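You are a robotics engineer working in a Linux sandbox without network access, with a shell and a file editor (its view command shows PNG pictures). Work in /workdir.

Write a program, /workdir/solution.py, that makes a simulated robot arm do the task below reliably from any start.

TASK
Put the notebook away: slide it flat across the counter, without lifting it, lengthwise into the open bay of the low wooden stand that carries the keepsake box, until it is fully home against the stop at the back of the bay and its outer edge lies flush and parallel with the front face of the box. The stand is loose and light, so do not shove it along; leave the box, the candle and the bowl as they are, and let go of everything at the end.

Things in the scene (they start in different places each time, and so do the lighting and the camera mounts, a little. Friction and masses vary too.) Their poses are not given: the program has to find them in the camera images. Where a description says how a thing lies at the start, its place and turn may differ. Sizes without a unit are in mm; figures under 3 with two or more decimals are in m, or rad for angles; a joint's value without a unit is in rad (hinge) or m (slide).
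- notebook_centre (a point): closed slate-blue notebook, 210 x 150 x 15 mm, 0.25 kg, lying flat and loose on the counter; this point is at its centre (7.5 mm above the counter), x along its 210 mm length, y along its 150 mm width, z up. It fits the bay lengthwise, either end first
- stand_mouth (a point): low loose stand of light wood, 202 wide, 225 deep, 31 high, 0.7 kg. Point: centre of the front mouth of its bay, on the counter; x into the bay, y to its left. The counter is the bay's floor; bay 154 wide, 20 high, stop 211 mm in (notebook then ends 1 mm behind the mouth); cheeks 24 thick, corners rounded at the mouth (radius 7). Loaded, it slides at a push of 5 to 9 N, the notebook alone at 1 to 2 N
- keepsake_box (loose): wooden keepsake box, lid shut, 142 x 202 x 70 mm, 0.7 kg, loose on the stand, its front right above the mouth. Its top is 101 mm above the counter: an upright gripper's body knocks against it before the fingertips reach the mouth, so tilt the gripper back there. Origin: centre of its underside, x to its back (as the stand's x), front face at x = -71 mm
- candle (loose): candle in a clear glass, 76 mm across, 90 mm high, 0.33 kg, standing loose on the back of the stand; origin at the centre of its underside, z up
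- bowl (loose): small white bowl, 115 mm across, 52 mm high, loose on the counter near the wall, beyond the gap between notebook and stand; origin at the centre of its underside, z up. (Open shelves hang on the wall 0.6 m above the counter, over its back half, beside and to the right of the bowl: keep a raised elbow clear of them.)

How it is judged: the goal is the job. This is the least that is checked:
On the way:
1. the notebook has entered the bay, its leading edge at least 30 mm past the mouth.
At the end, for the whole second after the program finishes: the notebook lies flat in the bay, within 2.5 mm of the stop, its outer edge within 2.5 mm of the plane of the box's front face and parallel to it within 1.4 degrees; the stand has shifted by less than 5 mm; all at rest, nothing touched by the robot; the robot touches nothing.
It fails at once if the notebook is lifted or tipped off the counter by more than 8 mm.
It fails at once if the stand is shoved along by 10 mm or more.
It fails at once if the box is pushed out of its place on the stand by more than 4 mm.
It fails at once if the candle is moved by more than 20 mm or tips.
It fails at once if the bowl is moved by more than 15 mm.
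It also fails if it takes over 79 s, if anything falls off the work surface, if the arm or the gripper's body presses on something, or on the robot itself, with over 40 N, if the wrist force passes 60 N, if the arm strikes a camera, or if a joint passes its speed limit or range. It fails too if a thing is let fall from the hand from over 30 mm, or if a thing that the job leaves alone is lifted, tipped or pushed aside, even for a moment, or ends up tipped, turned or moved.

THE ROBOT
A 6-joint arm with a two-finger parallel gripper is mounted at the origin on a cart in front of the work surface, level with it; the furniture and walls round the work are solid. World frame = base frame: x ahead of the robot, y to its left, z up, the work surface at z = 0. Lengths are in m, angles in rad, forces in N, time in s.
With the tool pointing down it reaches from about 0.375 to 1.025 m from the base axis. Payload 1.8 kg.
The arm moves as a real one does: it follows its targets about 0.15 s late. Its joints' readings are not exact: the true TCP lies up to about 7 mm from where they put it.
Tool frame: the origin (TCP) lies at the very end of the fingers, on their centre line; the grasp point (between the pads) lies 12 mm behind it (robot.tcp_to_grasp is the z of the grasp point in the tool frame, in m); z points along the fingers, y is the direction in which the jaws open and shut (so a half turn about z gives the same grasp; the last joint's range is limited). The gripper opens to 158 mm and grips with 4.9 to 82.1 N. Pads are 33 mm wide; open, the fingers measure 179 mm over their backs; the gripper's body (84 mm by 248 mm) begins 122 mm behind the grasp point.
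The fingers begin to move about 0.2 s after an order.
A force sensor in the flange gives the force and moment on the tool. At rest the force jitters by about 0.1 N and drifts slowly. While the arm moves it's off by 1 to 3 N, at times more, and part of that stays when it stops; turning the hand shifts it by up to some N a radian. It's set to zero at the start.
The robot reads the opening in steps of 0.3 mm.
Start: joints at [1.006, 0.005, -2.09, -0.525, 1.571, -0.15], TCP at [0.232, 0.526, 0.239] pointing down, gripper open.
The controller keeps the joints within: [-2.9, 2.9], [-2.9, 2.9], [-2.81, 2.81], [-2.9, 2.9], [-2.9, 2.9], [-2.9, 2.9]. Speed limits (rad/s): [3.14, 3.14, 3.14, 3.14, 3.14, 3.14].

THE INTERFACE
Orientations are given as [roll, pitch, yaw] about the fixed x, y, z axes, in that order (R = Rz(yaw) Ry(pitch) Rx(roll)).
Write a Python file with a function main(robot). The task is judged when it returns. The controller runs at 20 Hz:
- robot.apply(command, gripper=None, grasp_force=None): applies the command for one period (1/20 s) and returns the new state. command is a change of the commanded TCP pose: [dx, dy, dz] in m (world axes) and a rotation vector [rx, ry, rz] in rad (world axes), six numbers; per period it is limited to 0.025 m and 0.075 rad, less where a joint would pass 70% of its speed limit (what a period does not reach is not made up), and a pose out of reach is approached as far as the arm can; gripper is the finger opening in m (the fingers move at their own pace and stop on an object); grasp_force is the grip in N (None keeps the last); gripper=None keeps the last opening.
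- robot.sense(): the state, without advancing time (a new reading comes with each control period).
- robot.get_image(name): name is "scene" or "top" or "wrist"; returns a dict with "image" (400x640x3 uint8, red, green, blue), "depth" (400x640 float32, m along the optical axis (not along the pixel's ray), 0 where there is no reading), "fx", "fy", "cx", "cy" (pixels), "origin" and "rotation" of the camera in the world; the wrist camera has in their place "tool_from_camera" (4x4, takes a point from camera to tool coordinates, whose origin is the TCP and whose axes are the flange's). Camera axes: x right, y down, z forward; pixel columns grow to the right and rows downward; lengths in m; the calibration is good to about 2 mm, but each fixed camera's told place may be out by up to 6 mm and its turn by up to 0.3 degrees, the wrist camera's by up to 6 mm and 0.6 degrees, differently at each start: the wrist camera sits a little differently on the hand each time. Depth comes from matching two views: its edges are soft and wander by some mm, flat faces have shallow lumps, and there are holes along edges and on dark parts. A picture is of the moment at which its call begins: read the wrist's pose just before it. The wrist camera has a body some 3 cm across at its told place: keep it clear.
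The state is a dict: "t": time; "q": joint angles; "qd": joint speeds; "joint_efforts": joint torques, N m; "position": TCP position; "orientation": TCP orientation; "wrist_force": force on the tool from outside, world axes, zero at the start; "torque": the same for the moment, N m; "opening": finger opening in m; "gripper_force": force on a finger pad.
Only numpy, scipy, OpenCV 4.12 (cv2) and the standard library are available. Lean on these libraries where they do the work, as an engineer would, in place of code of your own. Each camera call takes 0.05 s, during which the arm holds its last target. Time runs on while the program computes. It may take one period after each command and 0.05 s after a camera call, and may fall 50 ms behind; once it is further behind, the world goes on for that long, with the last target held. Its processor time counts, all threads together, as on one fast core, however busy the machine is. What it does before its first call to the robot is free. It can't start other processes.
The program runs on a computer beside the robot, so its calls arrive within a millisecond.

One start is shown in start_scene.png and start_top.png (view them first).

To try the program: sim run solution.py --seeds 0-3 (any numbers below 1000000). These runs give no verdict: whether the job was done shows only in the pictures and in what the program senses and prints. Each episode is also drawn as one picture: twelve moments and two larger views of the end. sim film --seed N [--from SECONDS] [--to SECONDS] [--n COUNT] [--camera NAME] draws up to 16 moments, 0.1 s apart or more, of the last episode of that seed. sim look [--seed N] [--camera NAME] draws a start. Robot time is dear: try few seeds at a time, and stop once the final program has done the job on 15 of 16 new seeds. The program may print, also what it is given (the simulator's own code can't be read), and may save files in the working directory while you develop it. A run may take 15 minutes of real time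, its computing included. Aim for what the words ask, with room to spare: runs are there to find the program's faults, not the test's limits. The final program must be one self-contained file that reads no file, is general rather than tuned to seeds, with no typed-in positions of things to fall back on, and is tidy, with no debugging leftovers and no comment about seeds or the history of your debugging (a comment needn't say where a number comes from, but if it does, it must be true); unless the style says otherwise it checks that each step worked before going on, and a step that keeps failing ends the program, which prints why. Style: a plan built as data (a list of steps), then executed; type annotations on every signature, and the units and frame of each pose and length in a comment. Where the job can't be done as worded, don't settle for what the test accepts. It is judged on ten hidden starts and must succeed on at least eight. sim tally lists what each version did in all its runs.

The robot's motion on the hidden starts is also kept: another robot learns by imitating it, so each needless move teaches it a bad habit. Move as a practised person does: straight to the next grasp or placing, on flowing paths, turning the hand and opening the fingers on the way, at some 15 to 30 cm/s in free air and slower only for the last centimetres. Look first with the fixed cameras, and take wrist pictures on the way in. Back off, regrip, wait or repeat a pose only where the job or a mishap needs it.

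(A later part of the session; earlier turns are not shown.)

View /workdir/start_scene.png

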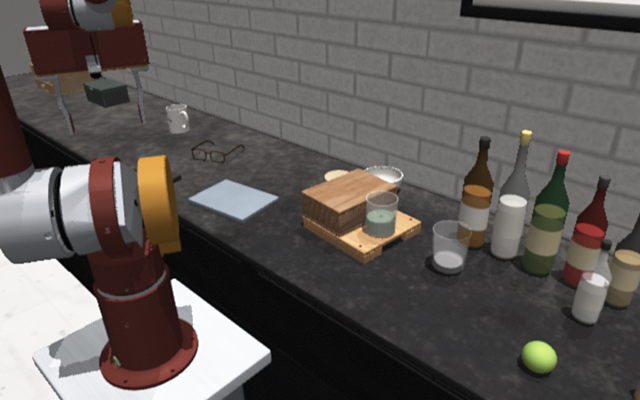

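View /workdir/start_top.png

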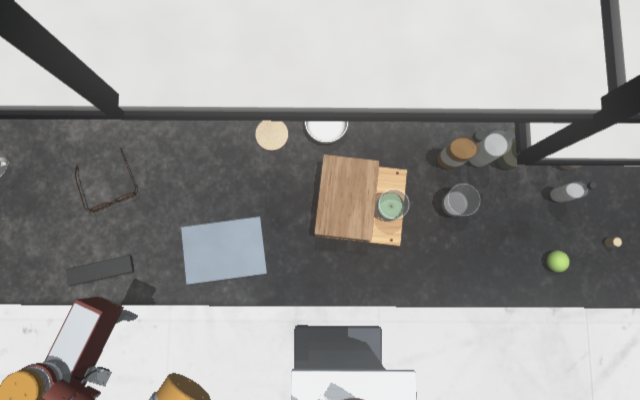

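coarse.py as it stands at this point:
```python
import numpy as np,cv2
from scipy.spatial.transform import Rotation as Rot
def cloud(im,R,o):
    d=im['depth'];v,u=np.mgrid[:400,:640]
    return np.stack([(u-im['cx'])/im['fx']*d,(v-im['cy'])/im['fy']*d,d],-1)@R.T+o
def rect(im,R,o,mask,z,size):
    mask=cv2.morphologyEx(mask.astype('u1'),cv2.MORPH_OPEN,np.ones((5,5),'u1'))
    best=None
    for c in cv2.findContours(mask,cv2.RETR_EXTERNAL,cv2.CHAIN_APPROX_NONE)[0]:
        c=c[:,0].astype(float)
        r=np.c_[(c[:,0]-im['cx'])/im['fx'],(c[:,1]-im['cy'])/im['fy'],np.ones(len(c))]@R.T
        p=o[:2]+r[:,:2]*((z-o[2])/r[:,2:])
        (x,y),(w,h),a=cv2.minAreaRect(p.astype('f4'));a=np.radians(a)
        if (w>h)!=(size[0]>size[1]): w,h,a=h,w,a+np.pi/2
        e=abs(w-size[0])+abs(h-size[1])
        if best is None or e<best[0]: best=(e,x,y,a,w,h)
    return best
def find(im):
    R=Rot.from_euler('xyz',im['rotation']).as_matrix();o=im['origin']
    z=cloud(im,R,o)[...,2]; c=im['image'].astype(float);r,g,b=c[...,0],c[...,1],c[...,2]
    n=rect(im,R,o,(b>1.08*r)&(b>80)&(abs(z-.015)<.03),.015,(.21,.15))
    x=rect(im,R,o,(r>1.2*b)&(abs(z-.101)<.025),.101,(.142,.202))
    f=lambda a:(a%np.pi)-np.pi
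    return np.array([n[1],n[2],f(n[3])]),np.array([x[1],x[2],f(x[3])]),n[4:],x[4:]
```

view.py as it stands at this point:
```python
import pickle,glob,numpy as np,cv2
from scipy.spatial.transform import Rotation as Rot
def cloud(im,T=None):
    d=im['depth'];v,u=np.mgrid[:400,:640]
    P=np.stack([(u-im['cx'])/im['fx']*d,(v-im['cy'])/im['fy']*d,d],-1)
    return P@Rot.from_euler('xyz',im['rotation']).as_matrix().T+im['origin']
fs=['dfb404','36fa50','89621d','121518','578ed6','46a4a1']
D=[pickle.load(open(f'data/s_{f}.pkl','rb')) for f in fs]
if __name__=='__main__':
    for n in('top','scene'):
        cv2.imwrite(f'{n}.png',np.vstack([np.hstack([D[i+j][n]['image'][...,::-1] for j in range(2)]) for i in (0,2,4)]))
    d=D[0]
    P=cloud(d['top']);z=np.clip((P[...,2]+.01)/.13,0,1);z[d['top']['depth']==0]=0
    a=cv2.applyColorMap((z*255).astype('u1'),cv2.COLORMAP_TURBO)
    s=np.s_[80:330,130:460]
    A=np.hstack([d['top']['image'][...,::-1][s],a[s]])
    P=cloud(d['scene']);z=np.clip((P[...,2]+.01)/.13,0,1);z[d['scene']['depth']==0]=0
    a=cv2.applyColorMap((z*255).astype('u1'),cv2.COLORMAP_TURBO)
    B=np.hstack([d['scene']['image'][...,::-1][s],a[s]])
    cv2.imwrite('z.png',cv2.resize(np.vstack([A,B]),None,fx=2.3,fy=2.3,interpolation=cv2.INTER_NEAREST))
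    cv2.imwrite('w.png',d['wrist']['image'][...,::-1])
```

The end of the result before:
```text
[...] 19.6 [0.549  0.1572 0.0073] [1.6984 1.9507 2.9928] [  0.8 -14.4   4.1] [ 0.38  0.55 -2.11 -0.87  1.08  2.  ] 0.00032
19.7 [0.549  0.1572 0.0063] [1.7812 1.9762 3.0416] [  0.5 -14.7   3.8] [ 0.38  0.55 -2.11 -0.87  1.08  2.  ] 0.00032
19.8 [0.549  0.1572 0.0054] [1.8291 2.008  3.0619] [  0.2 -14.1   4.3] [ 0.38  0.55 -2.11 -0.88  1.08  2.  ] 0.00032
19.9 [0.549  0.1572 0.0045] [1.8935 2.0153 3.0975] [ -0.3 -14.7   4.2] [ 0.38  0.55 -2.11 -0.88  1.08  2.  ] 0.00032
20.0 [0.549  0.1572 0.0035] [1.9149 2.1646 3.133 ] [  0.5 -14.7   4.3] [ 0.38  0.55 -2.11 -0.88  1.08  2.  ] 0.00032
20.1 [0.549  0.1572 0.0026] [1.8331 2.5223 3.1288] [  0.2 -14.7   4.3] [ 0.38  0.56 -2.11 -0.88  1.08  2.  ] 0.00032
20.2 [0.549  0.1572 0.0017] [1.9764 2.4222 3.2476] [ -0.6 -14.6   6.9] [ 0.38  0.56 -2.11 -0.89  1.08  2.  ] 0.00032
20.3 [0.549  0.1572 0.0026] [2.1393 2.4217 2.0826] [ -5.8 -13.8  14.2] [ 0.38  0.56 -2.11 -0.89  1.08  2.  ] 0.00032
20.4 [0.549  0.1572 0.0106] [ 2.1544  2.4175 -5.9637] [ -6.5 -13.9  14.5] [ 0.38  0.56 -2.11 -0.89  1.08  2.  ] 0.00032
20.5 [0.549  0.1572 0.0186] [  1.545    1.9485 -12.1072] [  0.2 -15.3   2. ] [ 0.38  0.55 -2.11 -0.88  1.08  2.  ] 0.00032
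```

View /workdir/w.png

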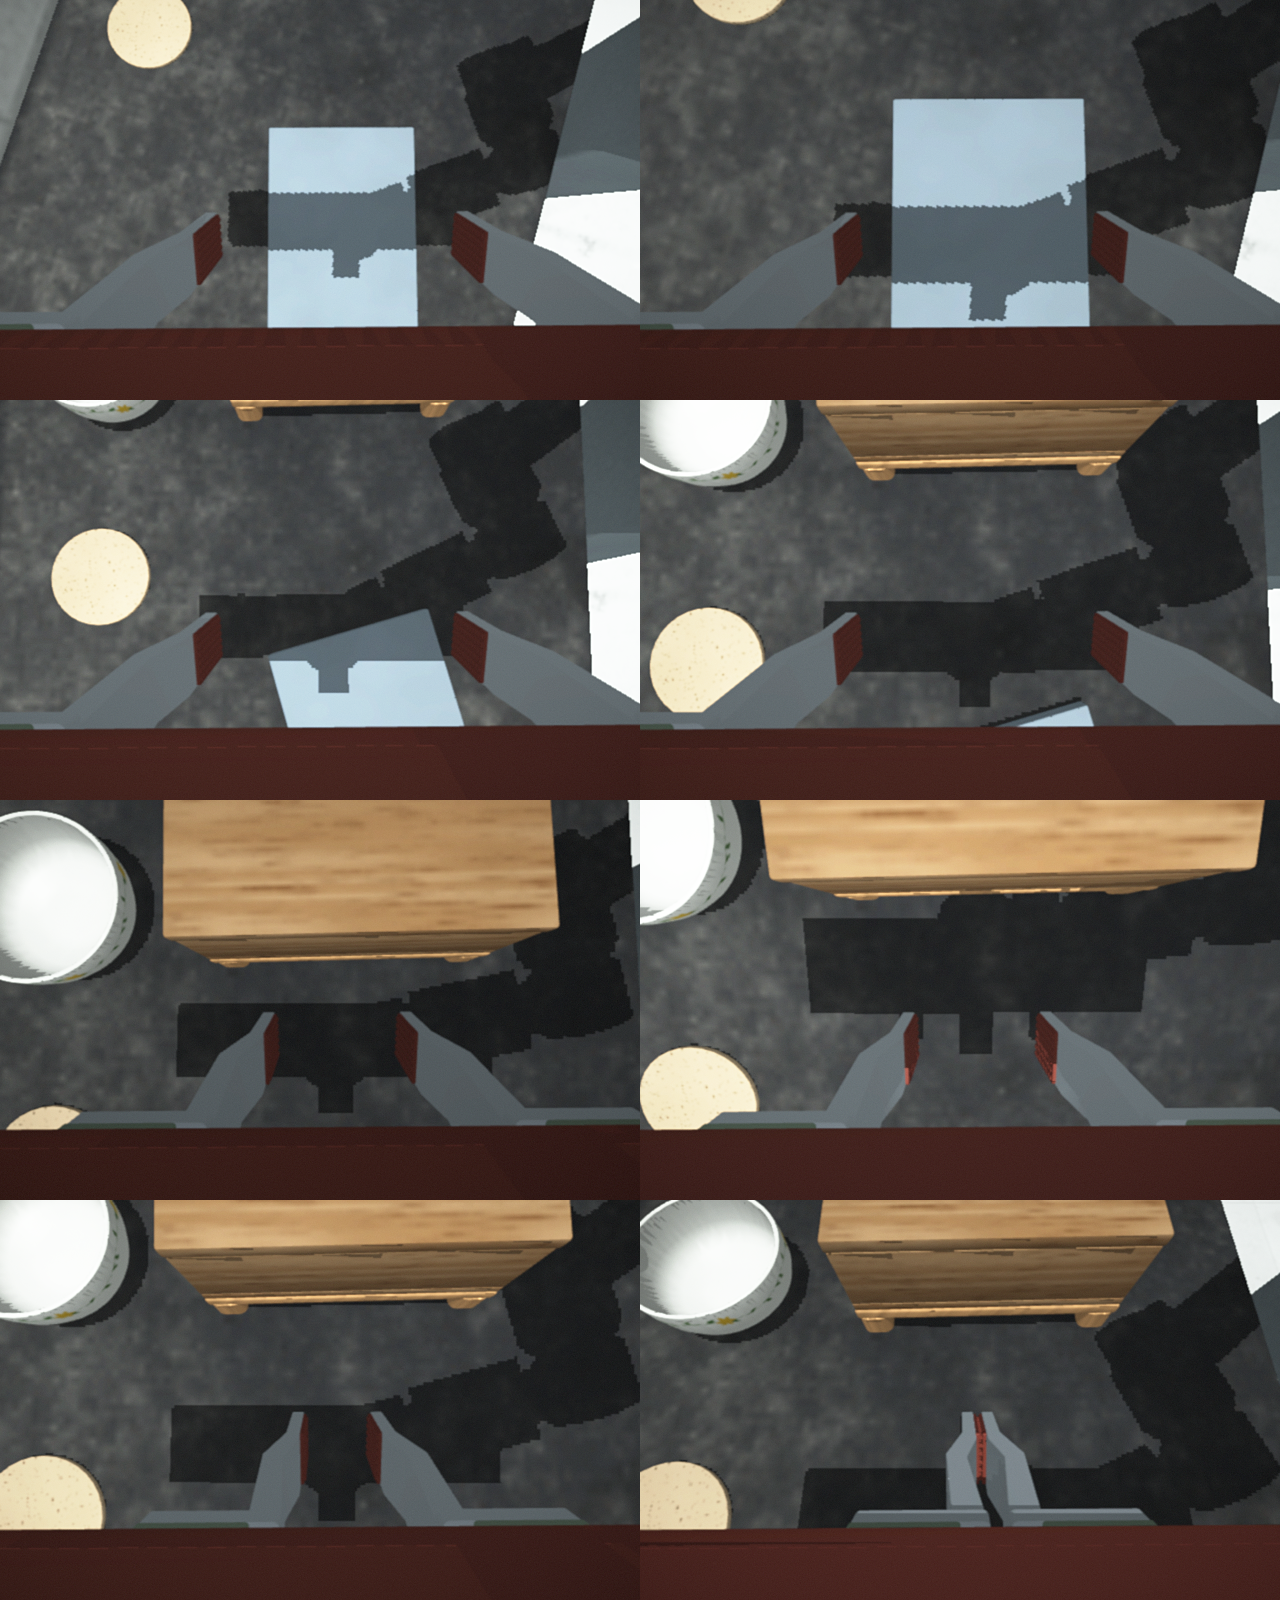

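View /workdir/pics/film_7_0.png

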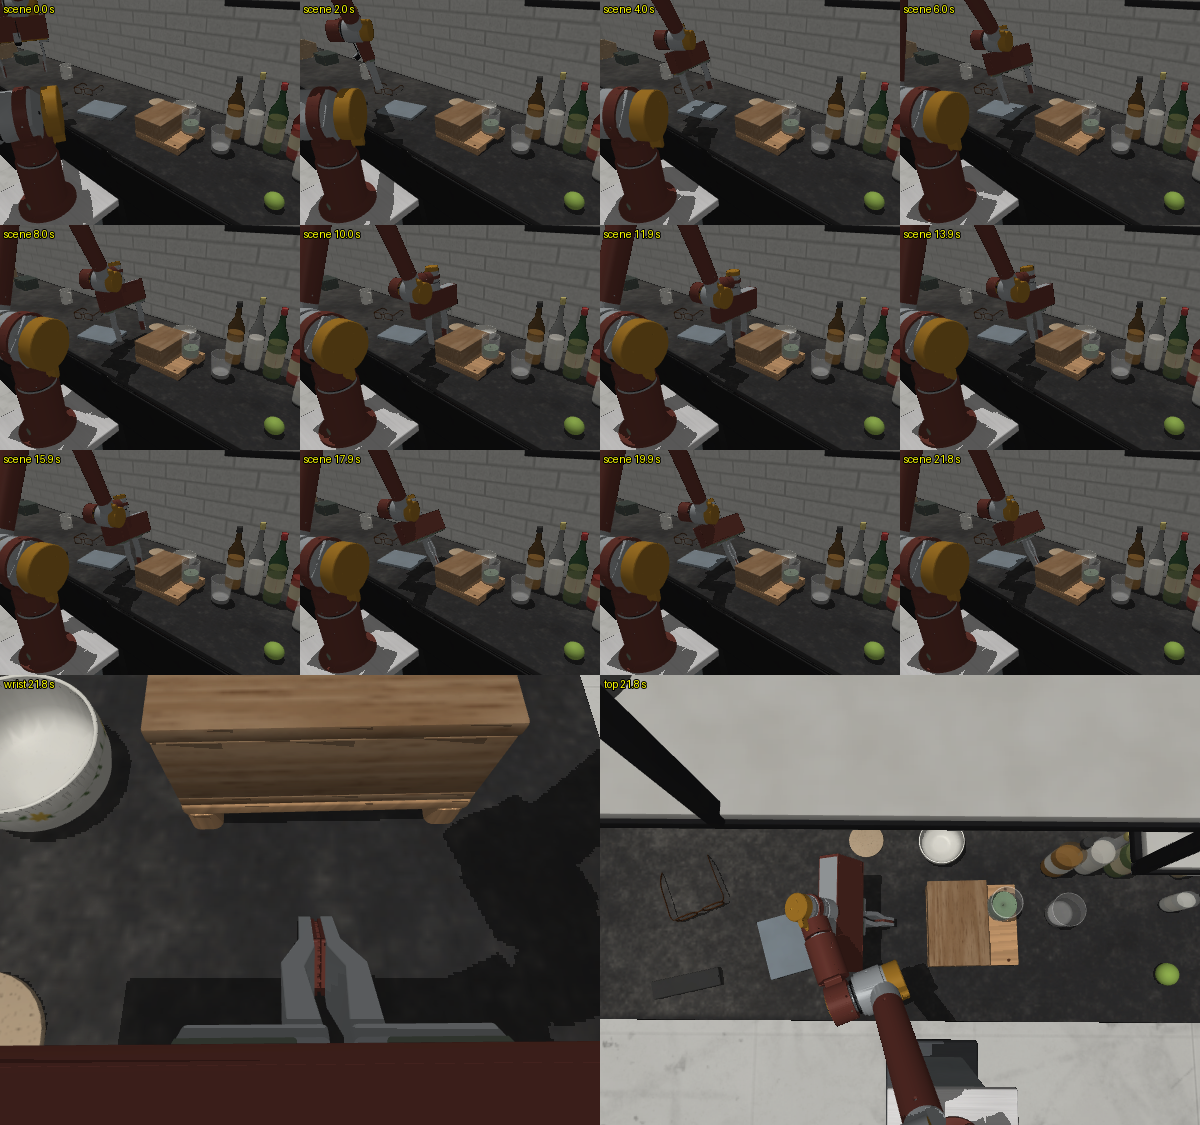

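```bash
cd /workdir; cat > a1.py <<'E'
import pickle,cv2,numpy as np
from scipy.spatial.transform import Rotation as Rot
from coarse import cloud
np.set_printoptions(precision=4,suppress=True,linewidth=200)
log,pics=pickle.load(open('data/ex1.pkl','rb'))
W=[p for p in pics if p[1]=='wrist']
out=[]
for tag,_,s,im in W:
    T=im['tool_from_camera'];Rt=Rot.from_euler('xyz',s['orientation']).as_matrix()
    R=Rt@T[:3,:3];o=s['position']+Rt@T[:3,3]
    P=cloud(im,R,o);m=(abs(P[...,2])<.012)&(im['depth']>0)
    p=P[m]
    for t in(.01,.004,.003,.002):
        A=np.c_[p[:,:2]-s['position'][:2],np.ones(len(p))];c=np.linalg.lstsq(A,p[:,2],rcond=None)[0];r=p[:,2]-A@c;p=p[abs(r)<t]
    print(tag,s['position'],np.degrees(c[:2]),c[2]*1e3,r.std()*1e3,s['opening'])
    z=P[...,2]-((P[...,:2]-s['position'][:2])@c[:2]+c[2])
    out.append(cv2.applyColorMap(np.clip(z/.008*255+128,0,255).astype('u1'),cv2.COLORMAP_TURBO))
cv2.imwrite('z.png',np.vstack([np.hstack(out[:2]),np.hstack(out[3:5])]))
def crop(i,u,v,w=60,h=90,f=8): return cv2.resize(np.clip(W[i][3]['image'][v:v+h,u:u+w,::-1]*1.6,0,255).astype('u1'),None,fx=f,fy=f,interpolation=cv2.INTER_NEAREST)
cv2.imwrite('w.png',np.vstack([np.hstack([crop(3,180,200),crop(3,440,200),crop(7,310,200)]),crop(3,170,10,w=180,h=80),crop(3,380,0,w=180,h=80)]))
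E
python3 a1.py
```

View /workdir/w.png

View /workdir/z.png

```text
n120 [0.5162 0.373  0.1216] [0.0243 0.0902] -3.3814934416497575 0.7813919562245976 0.15776
n35 [0.5168 0.3728 0.0368] [0.0022 0.1364] -2.94456955675203 0.6985289075435583 0.15776
m200 [0.5492 0.2692 0.081 ] [0.071  0.0401] -3.1306023867090738 0.7559149904251397 0.15776
m125 [0.5502 0.1943 0.0419] [0.0613 0.0948] -2.8129659602108155 0.7589891350879205 0.15776
m50 [0.5501 0.1192 0.0312] [0.0392 0.109 ] -2.6841555985937497 0.721258613919836 0.08
t0 [0.5504 0.1589 0.02  ] [-0.0047  0.1857] -1.4334636047521234 0.7412008727496336 0.08
t15 [0.55   0.1586 0.0196] [0.0485 0.1008] -2.6534691065708547 0.7219515363927069 0.04
t30 [0.55   0.1589 0.0196] [0.0793 0.047 ] -3.8068653158600494 0.7065927827060312 0.00032
```

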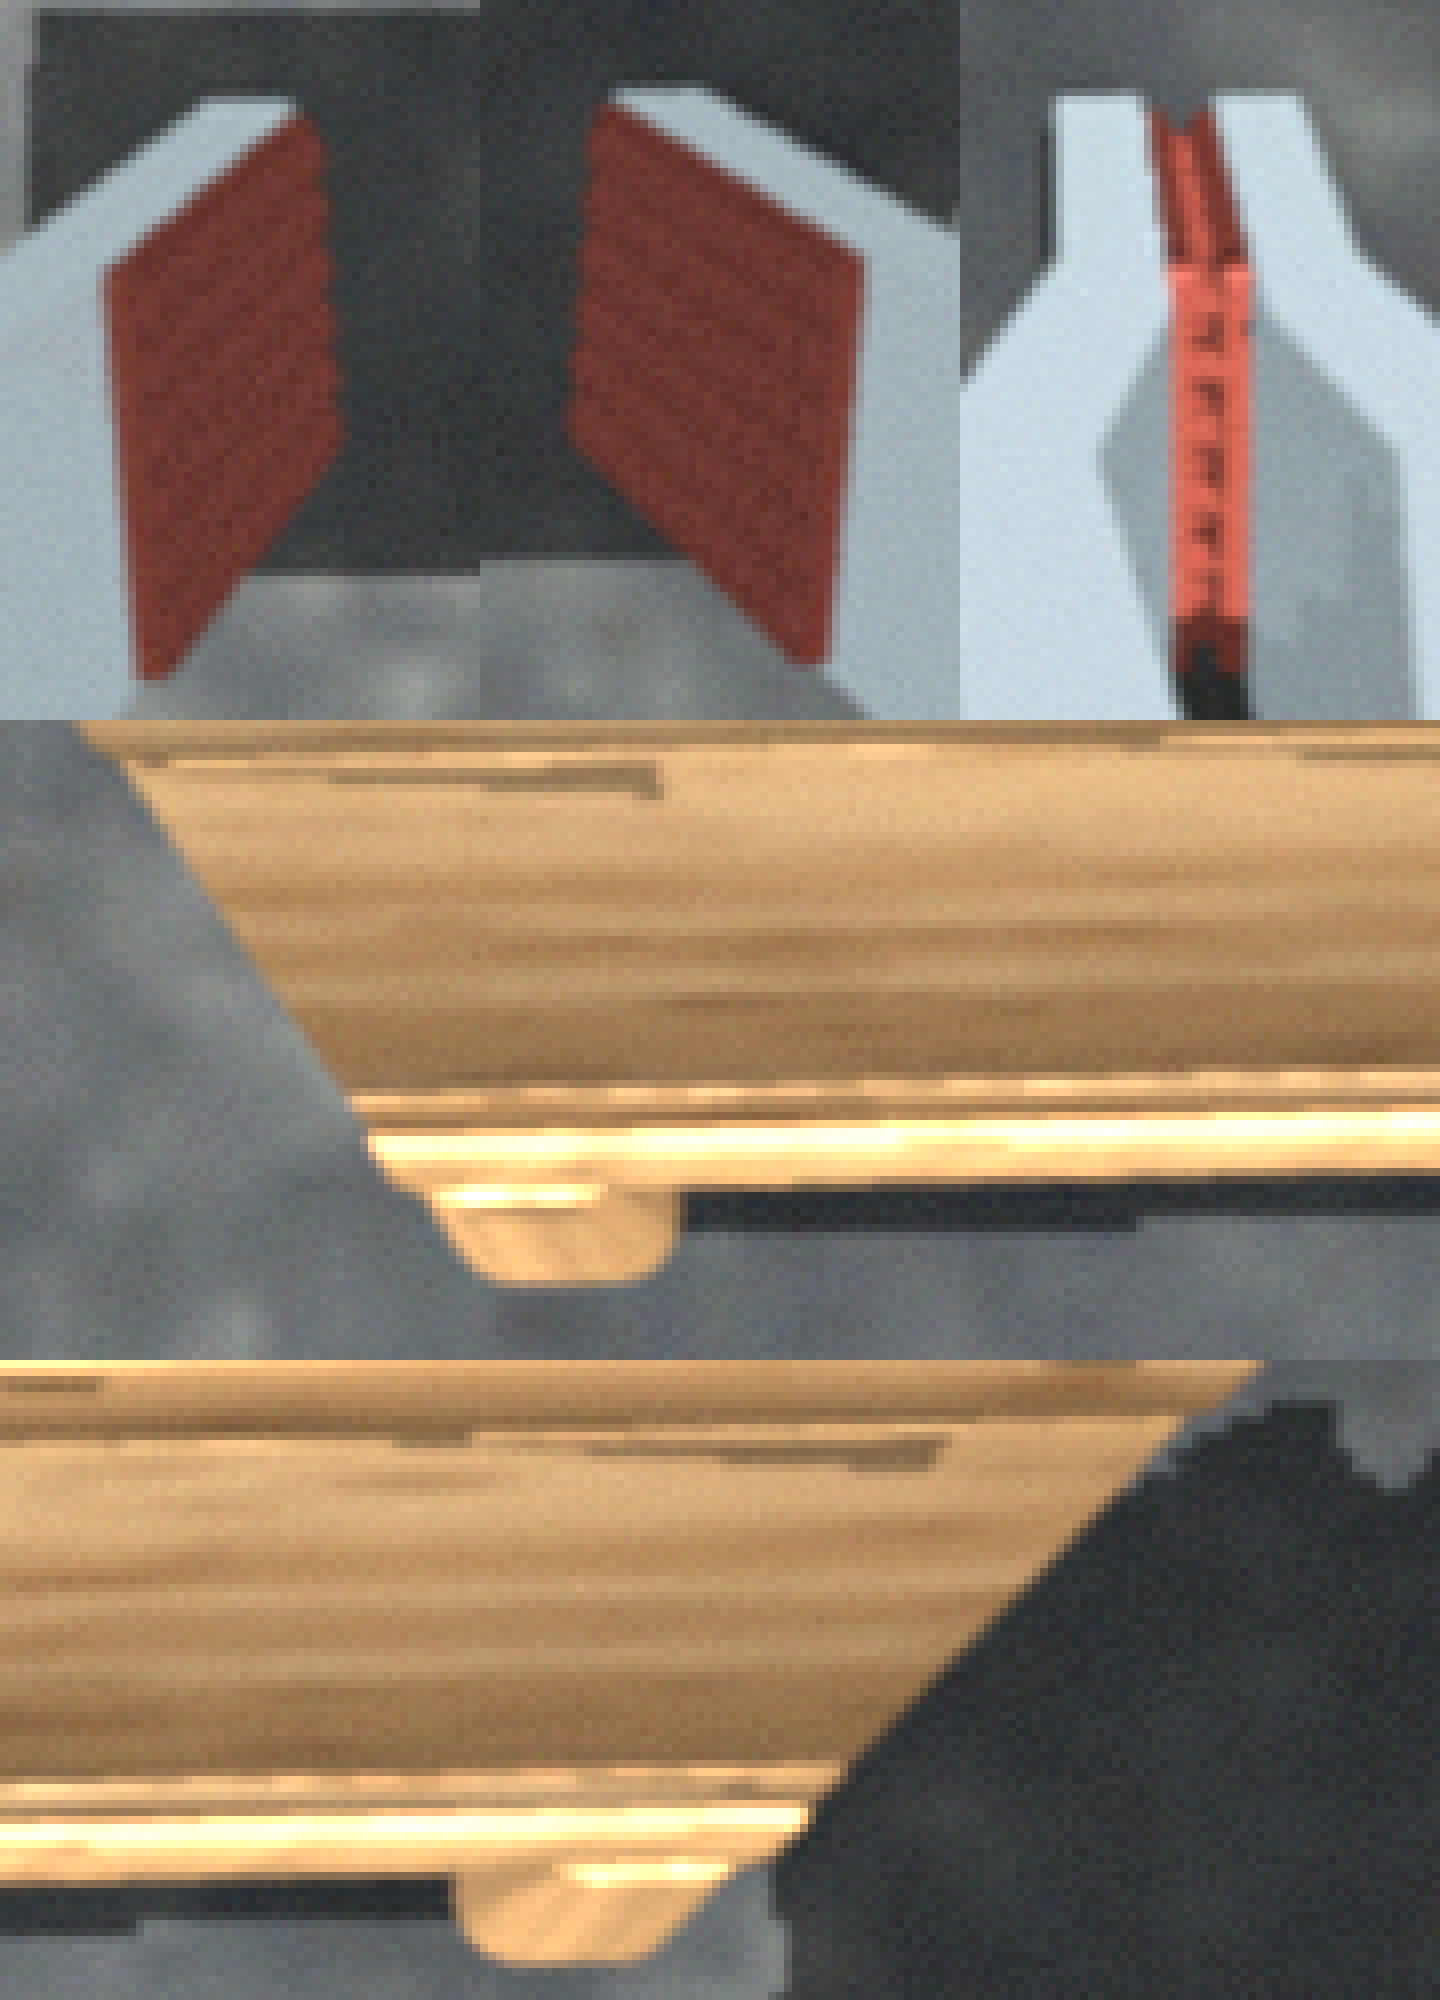

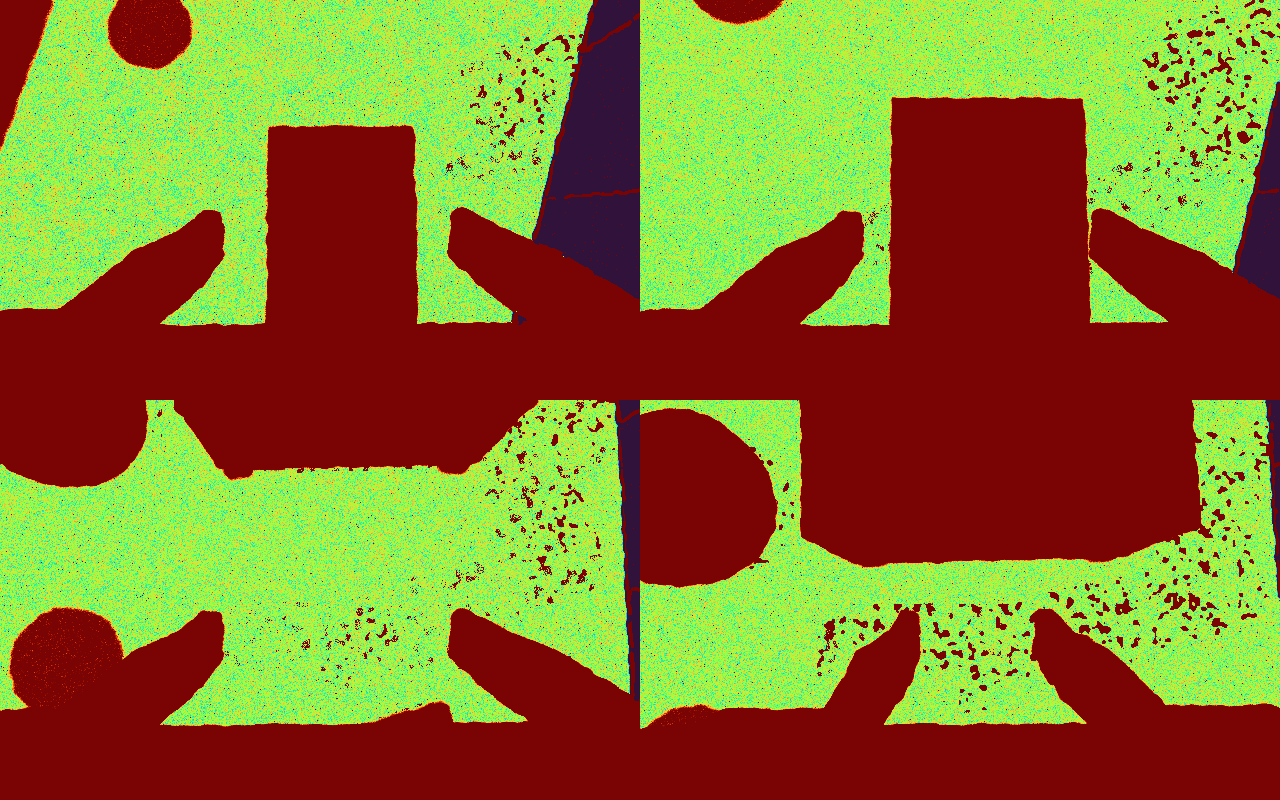

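```bash
cd /workdir; cat > a2.py <<'E'
import pickle,cv2,numpy as np
from scipy.spatial.transform import Rotation as Rot
from scipy.optimize import least_squares
from coarse import cloud
from view import D
np.set_printoptions(precision=4,suppress=True,linewidth=200)
log,pics=pickle.load(open('data/ex1.pkl','rb'))
W=[p for p in pics if p[1]=='wrist']
def pads(im):
    c=im['image'][170:315].astype('f4');red=c[...,0]-c[...,1]
    core=((c[...,0]>1.5*c[...,1])&(red>8)).astype('u1')
    core=cv2.morphologyEx(core,cv2.MORPH_OPEN,np.ones((3,3),'u1'))
    n,l,st,ce=cv2.connectedComponentsWithStats(core)
    out=[]
    for k in sorted(np.argsort(-st[1:,4])[:2]+1,key=lambda k:ce[k,0]):
        m=(l==k).astype('u1');inner=cv2.erode(m,np.ones((3,3),'u1')).astype('f4')
        lev=cv2.blur(red*inner,(9,9))/np.maximum(cv2.blur(inner,(9,9)),1e-6)
        w=np.where(inner>0,1,np.clip(red/np.maximum(lev,1),0,1))*cv2.dilate(m,np.ones((3,3),'u1'))
        M=cv2.moments(w.astype('f4'));out+=[M['m10']/M['m00'],M['m01']/M['m00']+170,M['m00'],ce[k,0],ce[k,1]+170]
    return np.array(out)
for w in W[:7]: print(w[0],w[2]['opening'],pads(w[3]))
for d in D: print(pads(d['wrist']))
# finger profile in the tool frame (camera corrected in x, z)
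im=W[3][3];T=im['tool_from_camera']
for sx in (1,):
  P=cloud(im,T[:3,:3],T[:3,3]);m=(im['depth']>0)&(im['depth']<.235)&(np.arange(400)[:,None]<312)&(np.arange(400)[:,None]>200)
  p=P[m]
  for z in np.arange(0,-.14,-.01):
    q=p[(abs(p[:,2]-z)<.003)]
    if len(q)>5: print(round(z,3),np.percentile(q[:,0],[1,50,97]),np.percentile(abs(q[:,1]),[2,98]))
# lag
L=log[:200];t=np.array([l[0]['t'] for l in L]);c=np.array([l[1] for l in L]);y=np.array([l[0]['position'] for l in L])
for dl in (0,1,2):
  for a in (.3,.4,.5,.6,.7):
   for b in (.5,.6,.7,1):
    x=c[0].copy();x2=x.copy();o=[]
    for i in range(len(c)):
        x+=a*(c[max(0,i-dl)]-x);x2+=b*(x-x2);o.append(x2.copy())
    e=(y-np.array(o))[20:]
    if np.linalg.norm(e.std(0))<.002:print(dl,a,b,e.std(0)*1e3)
E
python3 a2.py; for s in 10 11 12 13 14 15 16 17 18 19 20 21; do sim look --seed $s --camera top; done
```

```text
n120 0.15776 [ 207.0996  247.7644 1347.7793  207.121   247.6503  469.3026  246.0424 1690.7404  469.2428  245.9719]
n35 0.15776 [ 207.2514  247.717  1366.2768  207.4541  247.6414  469.2644  246.1342 1696.8555  469.1738  246.2132]
m200 0.15776 [ 207.2162  247.6525 1360.2616  207.3453  247.4449  469.2694  246.0347 1692.8821  469.1517  246.0512]
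m125 0.15776 [ 207.2542  247.7016 1366.8157  207.4449  247.5899  469.2189  246.0756 1697.5696  469.0636  246.0321]
m50 0.08 [ 271.0472  247.5994  751.6787  271.1857  247.7356  406.0758  246.5123 1080.4508  405.8806  246.5282]
t0 0.08 [ 270.954   247.7549  753.4685  271.0099  248.0213  406.1611  246.5287 1086.5405  406.0239  246.4924]
t15 0.04 [303.9038 248.1872 451.8593 304.0095 248.5752 373.5141 247.1178 780.0145 373.3293 247.2453]
[ 206.5528  247.4238 1274.8522  206.5992  247.4562  469.4714  246.1674 1681.49    469.4623  245.9738]
[ 198.017   245.6032 1389.9367  198.      245.6834  460.5847  244.8188 1557.4489  460.7935  245.0021]
[ 207.8802  245.8472 1259.7031  207.814   245.8083  467.9244  247.4602 1606.8945  467.8555  247.6249]
[ 203.2888  242.3027 1330.7385  203.3349  242.2369  468.3552  241.8604 1694.9835  468.4127  241.8261]
[  99.861   306.3795 3288.8163   98.216   306.5744  480.7681  305.4856 6020.4695  486.3818  305.7793]
[  314.091    302.7673 14989.4845   313.7553   302.9331   468.7428   233.5992  1615.2836   468.8191   233.7437]
0.0 [-0.0023  0.0094  0.0111] [0.0785 0.1009]
-0.01 [-0.0405 -0.0004  0.0117] [0.0777 0.1527]
-0.02 [-0.0504 -0.0004  0.0117] [0.0773 0.1663]
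-0.03 [-0.0366 -0.0013  0.0122] [0.077  0.1059]
-0.04 [-0.024   0.0008  0.0122] [0.0768 0.0982]
-0.05 [-0.0255 -0.0018  0.0116] [0.0781 0.0986]
-0.06 [-0.0236 -0.0011  0.0119] [0.0795 0.0981]
-0.07 [-0.0212 -0.0008  0.0121] [0.0812 0.0984]
-0.08 [-0.0175  0.      0.0119] [0.0834 0.0981]
-0.09 [-0.0119  0.0031  0.0123] [0.0839 0.1012]
-0.1 [-0.006   0.0067  0.0128] [0.0829 0.0969]
-0.11 [-0.0005  0.0094  0.0126] [0.0815 0.0975]
-0.12 [0.005  0.0115 0.0128] [0.0808 0.0951]
-0.13 [0.0105 0.0121 0.0133] [0.08   0.0915]
2 0.5 1 [0.7758 1.0124 1.5065]
2 0.7 0.7 [0.8816 0.9184 1.5403]
picture: /workdir/pics/look_1.png
picture: /workdir/pics/look_2.png
picture: /workdir/pics/look_3.png
picture: /workdir/pics/look_4.png
picture: /workdir/pics/look_5.png
picture: /workdir/pics/look_6.png
picture: /workdir/pics/look_7.png
picture: /workdir/pics/look_8.png
picture: /workdir/pics/look_9.png
picture: /workdir/pics/look_10.png
picture: /workdir/pics/look_11.png
picture: /workdir/pics/look_12.png
```

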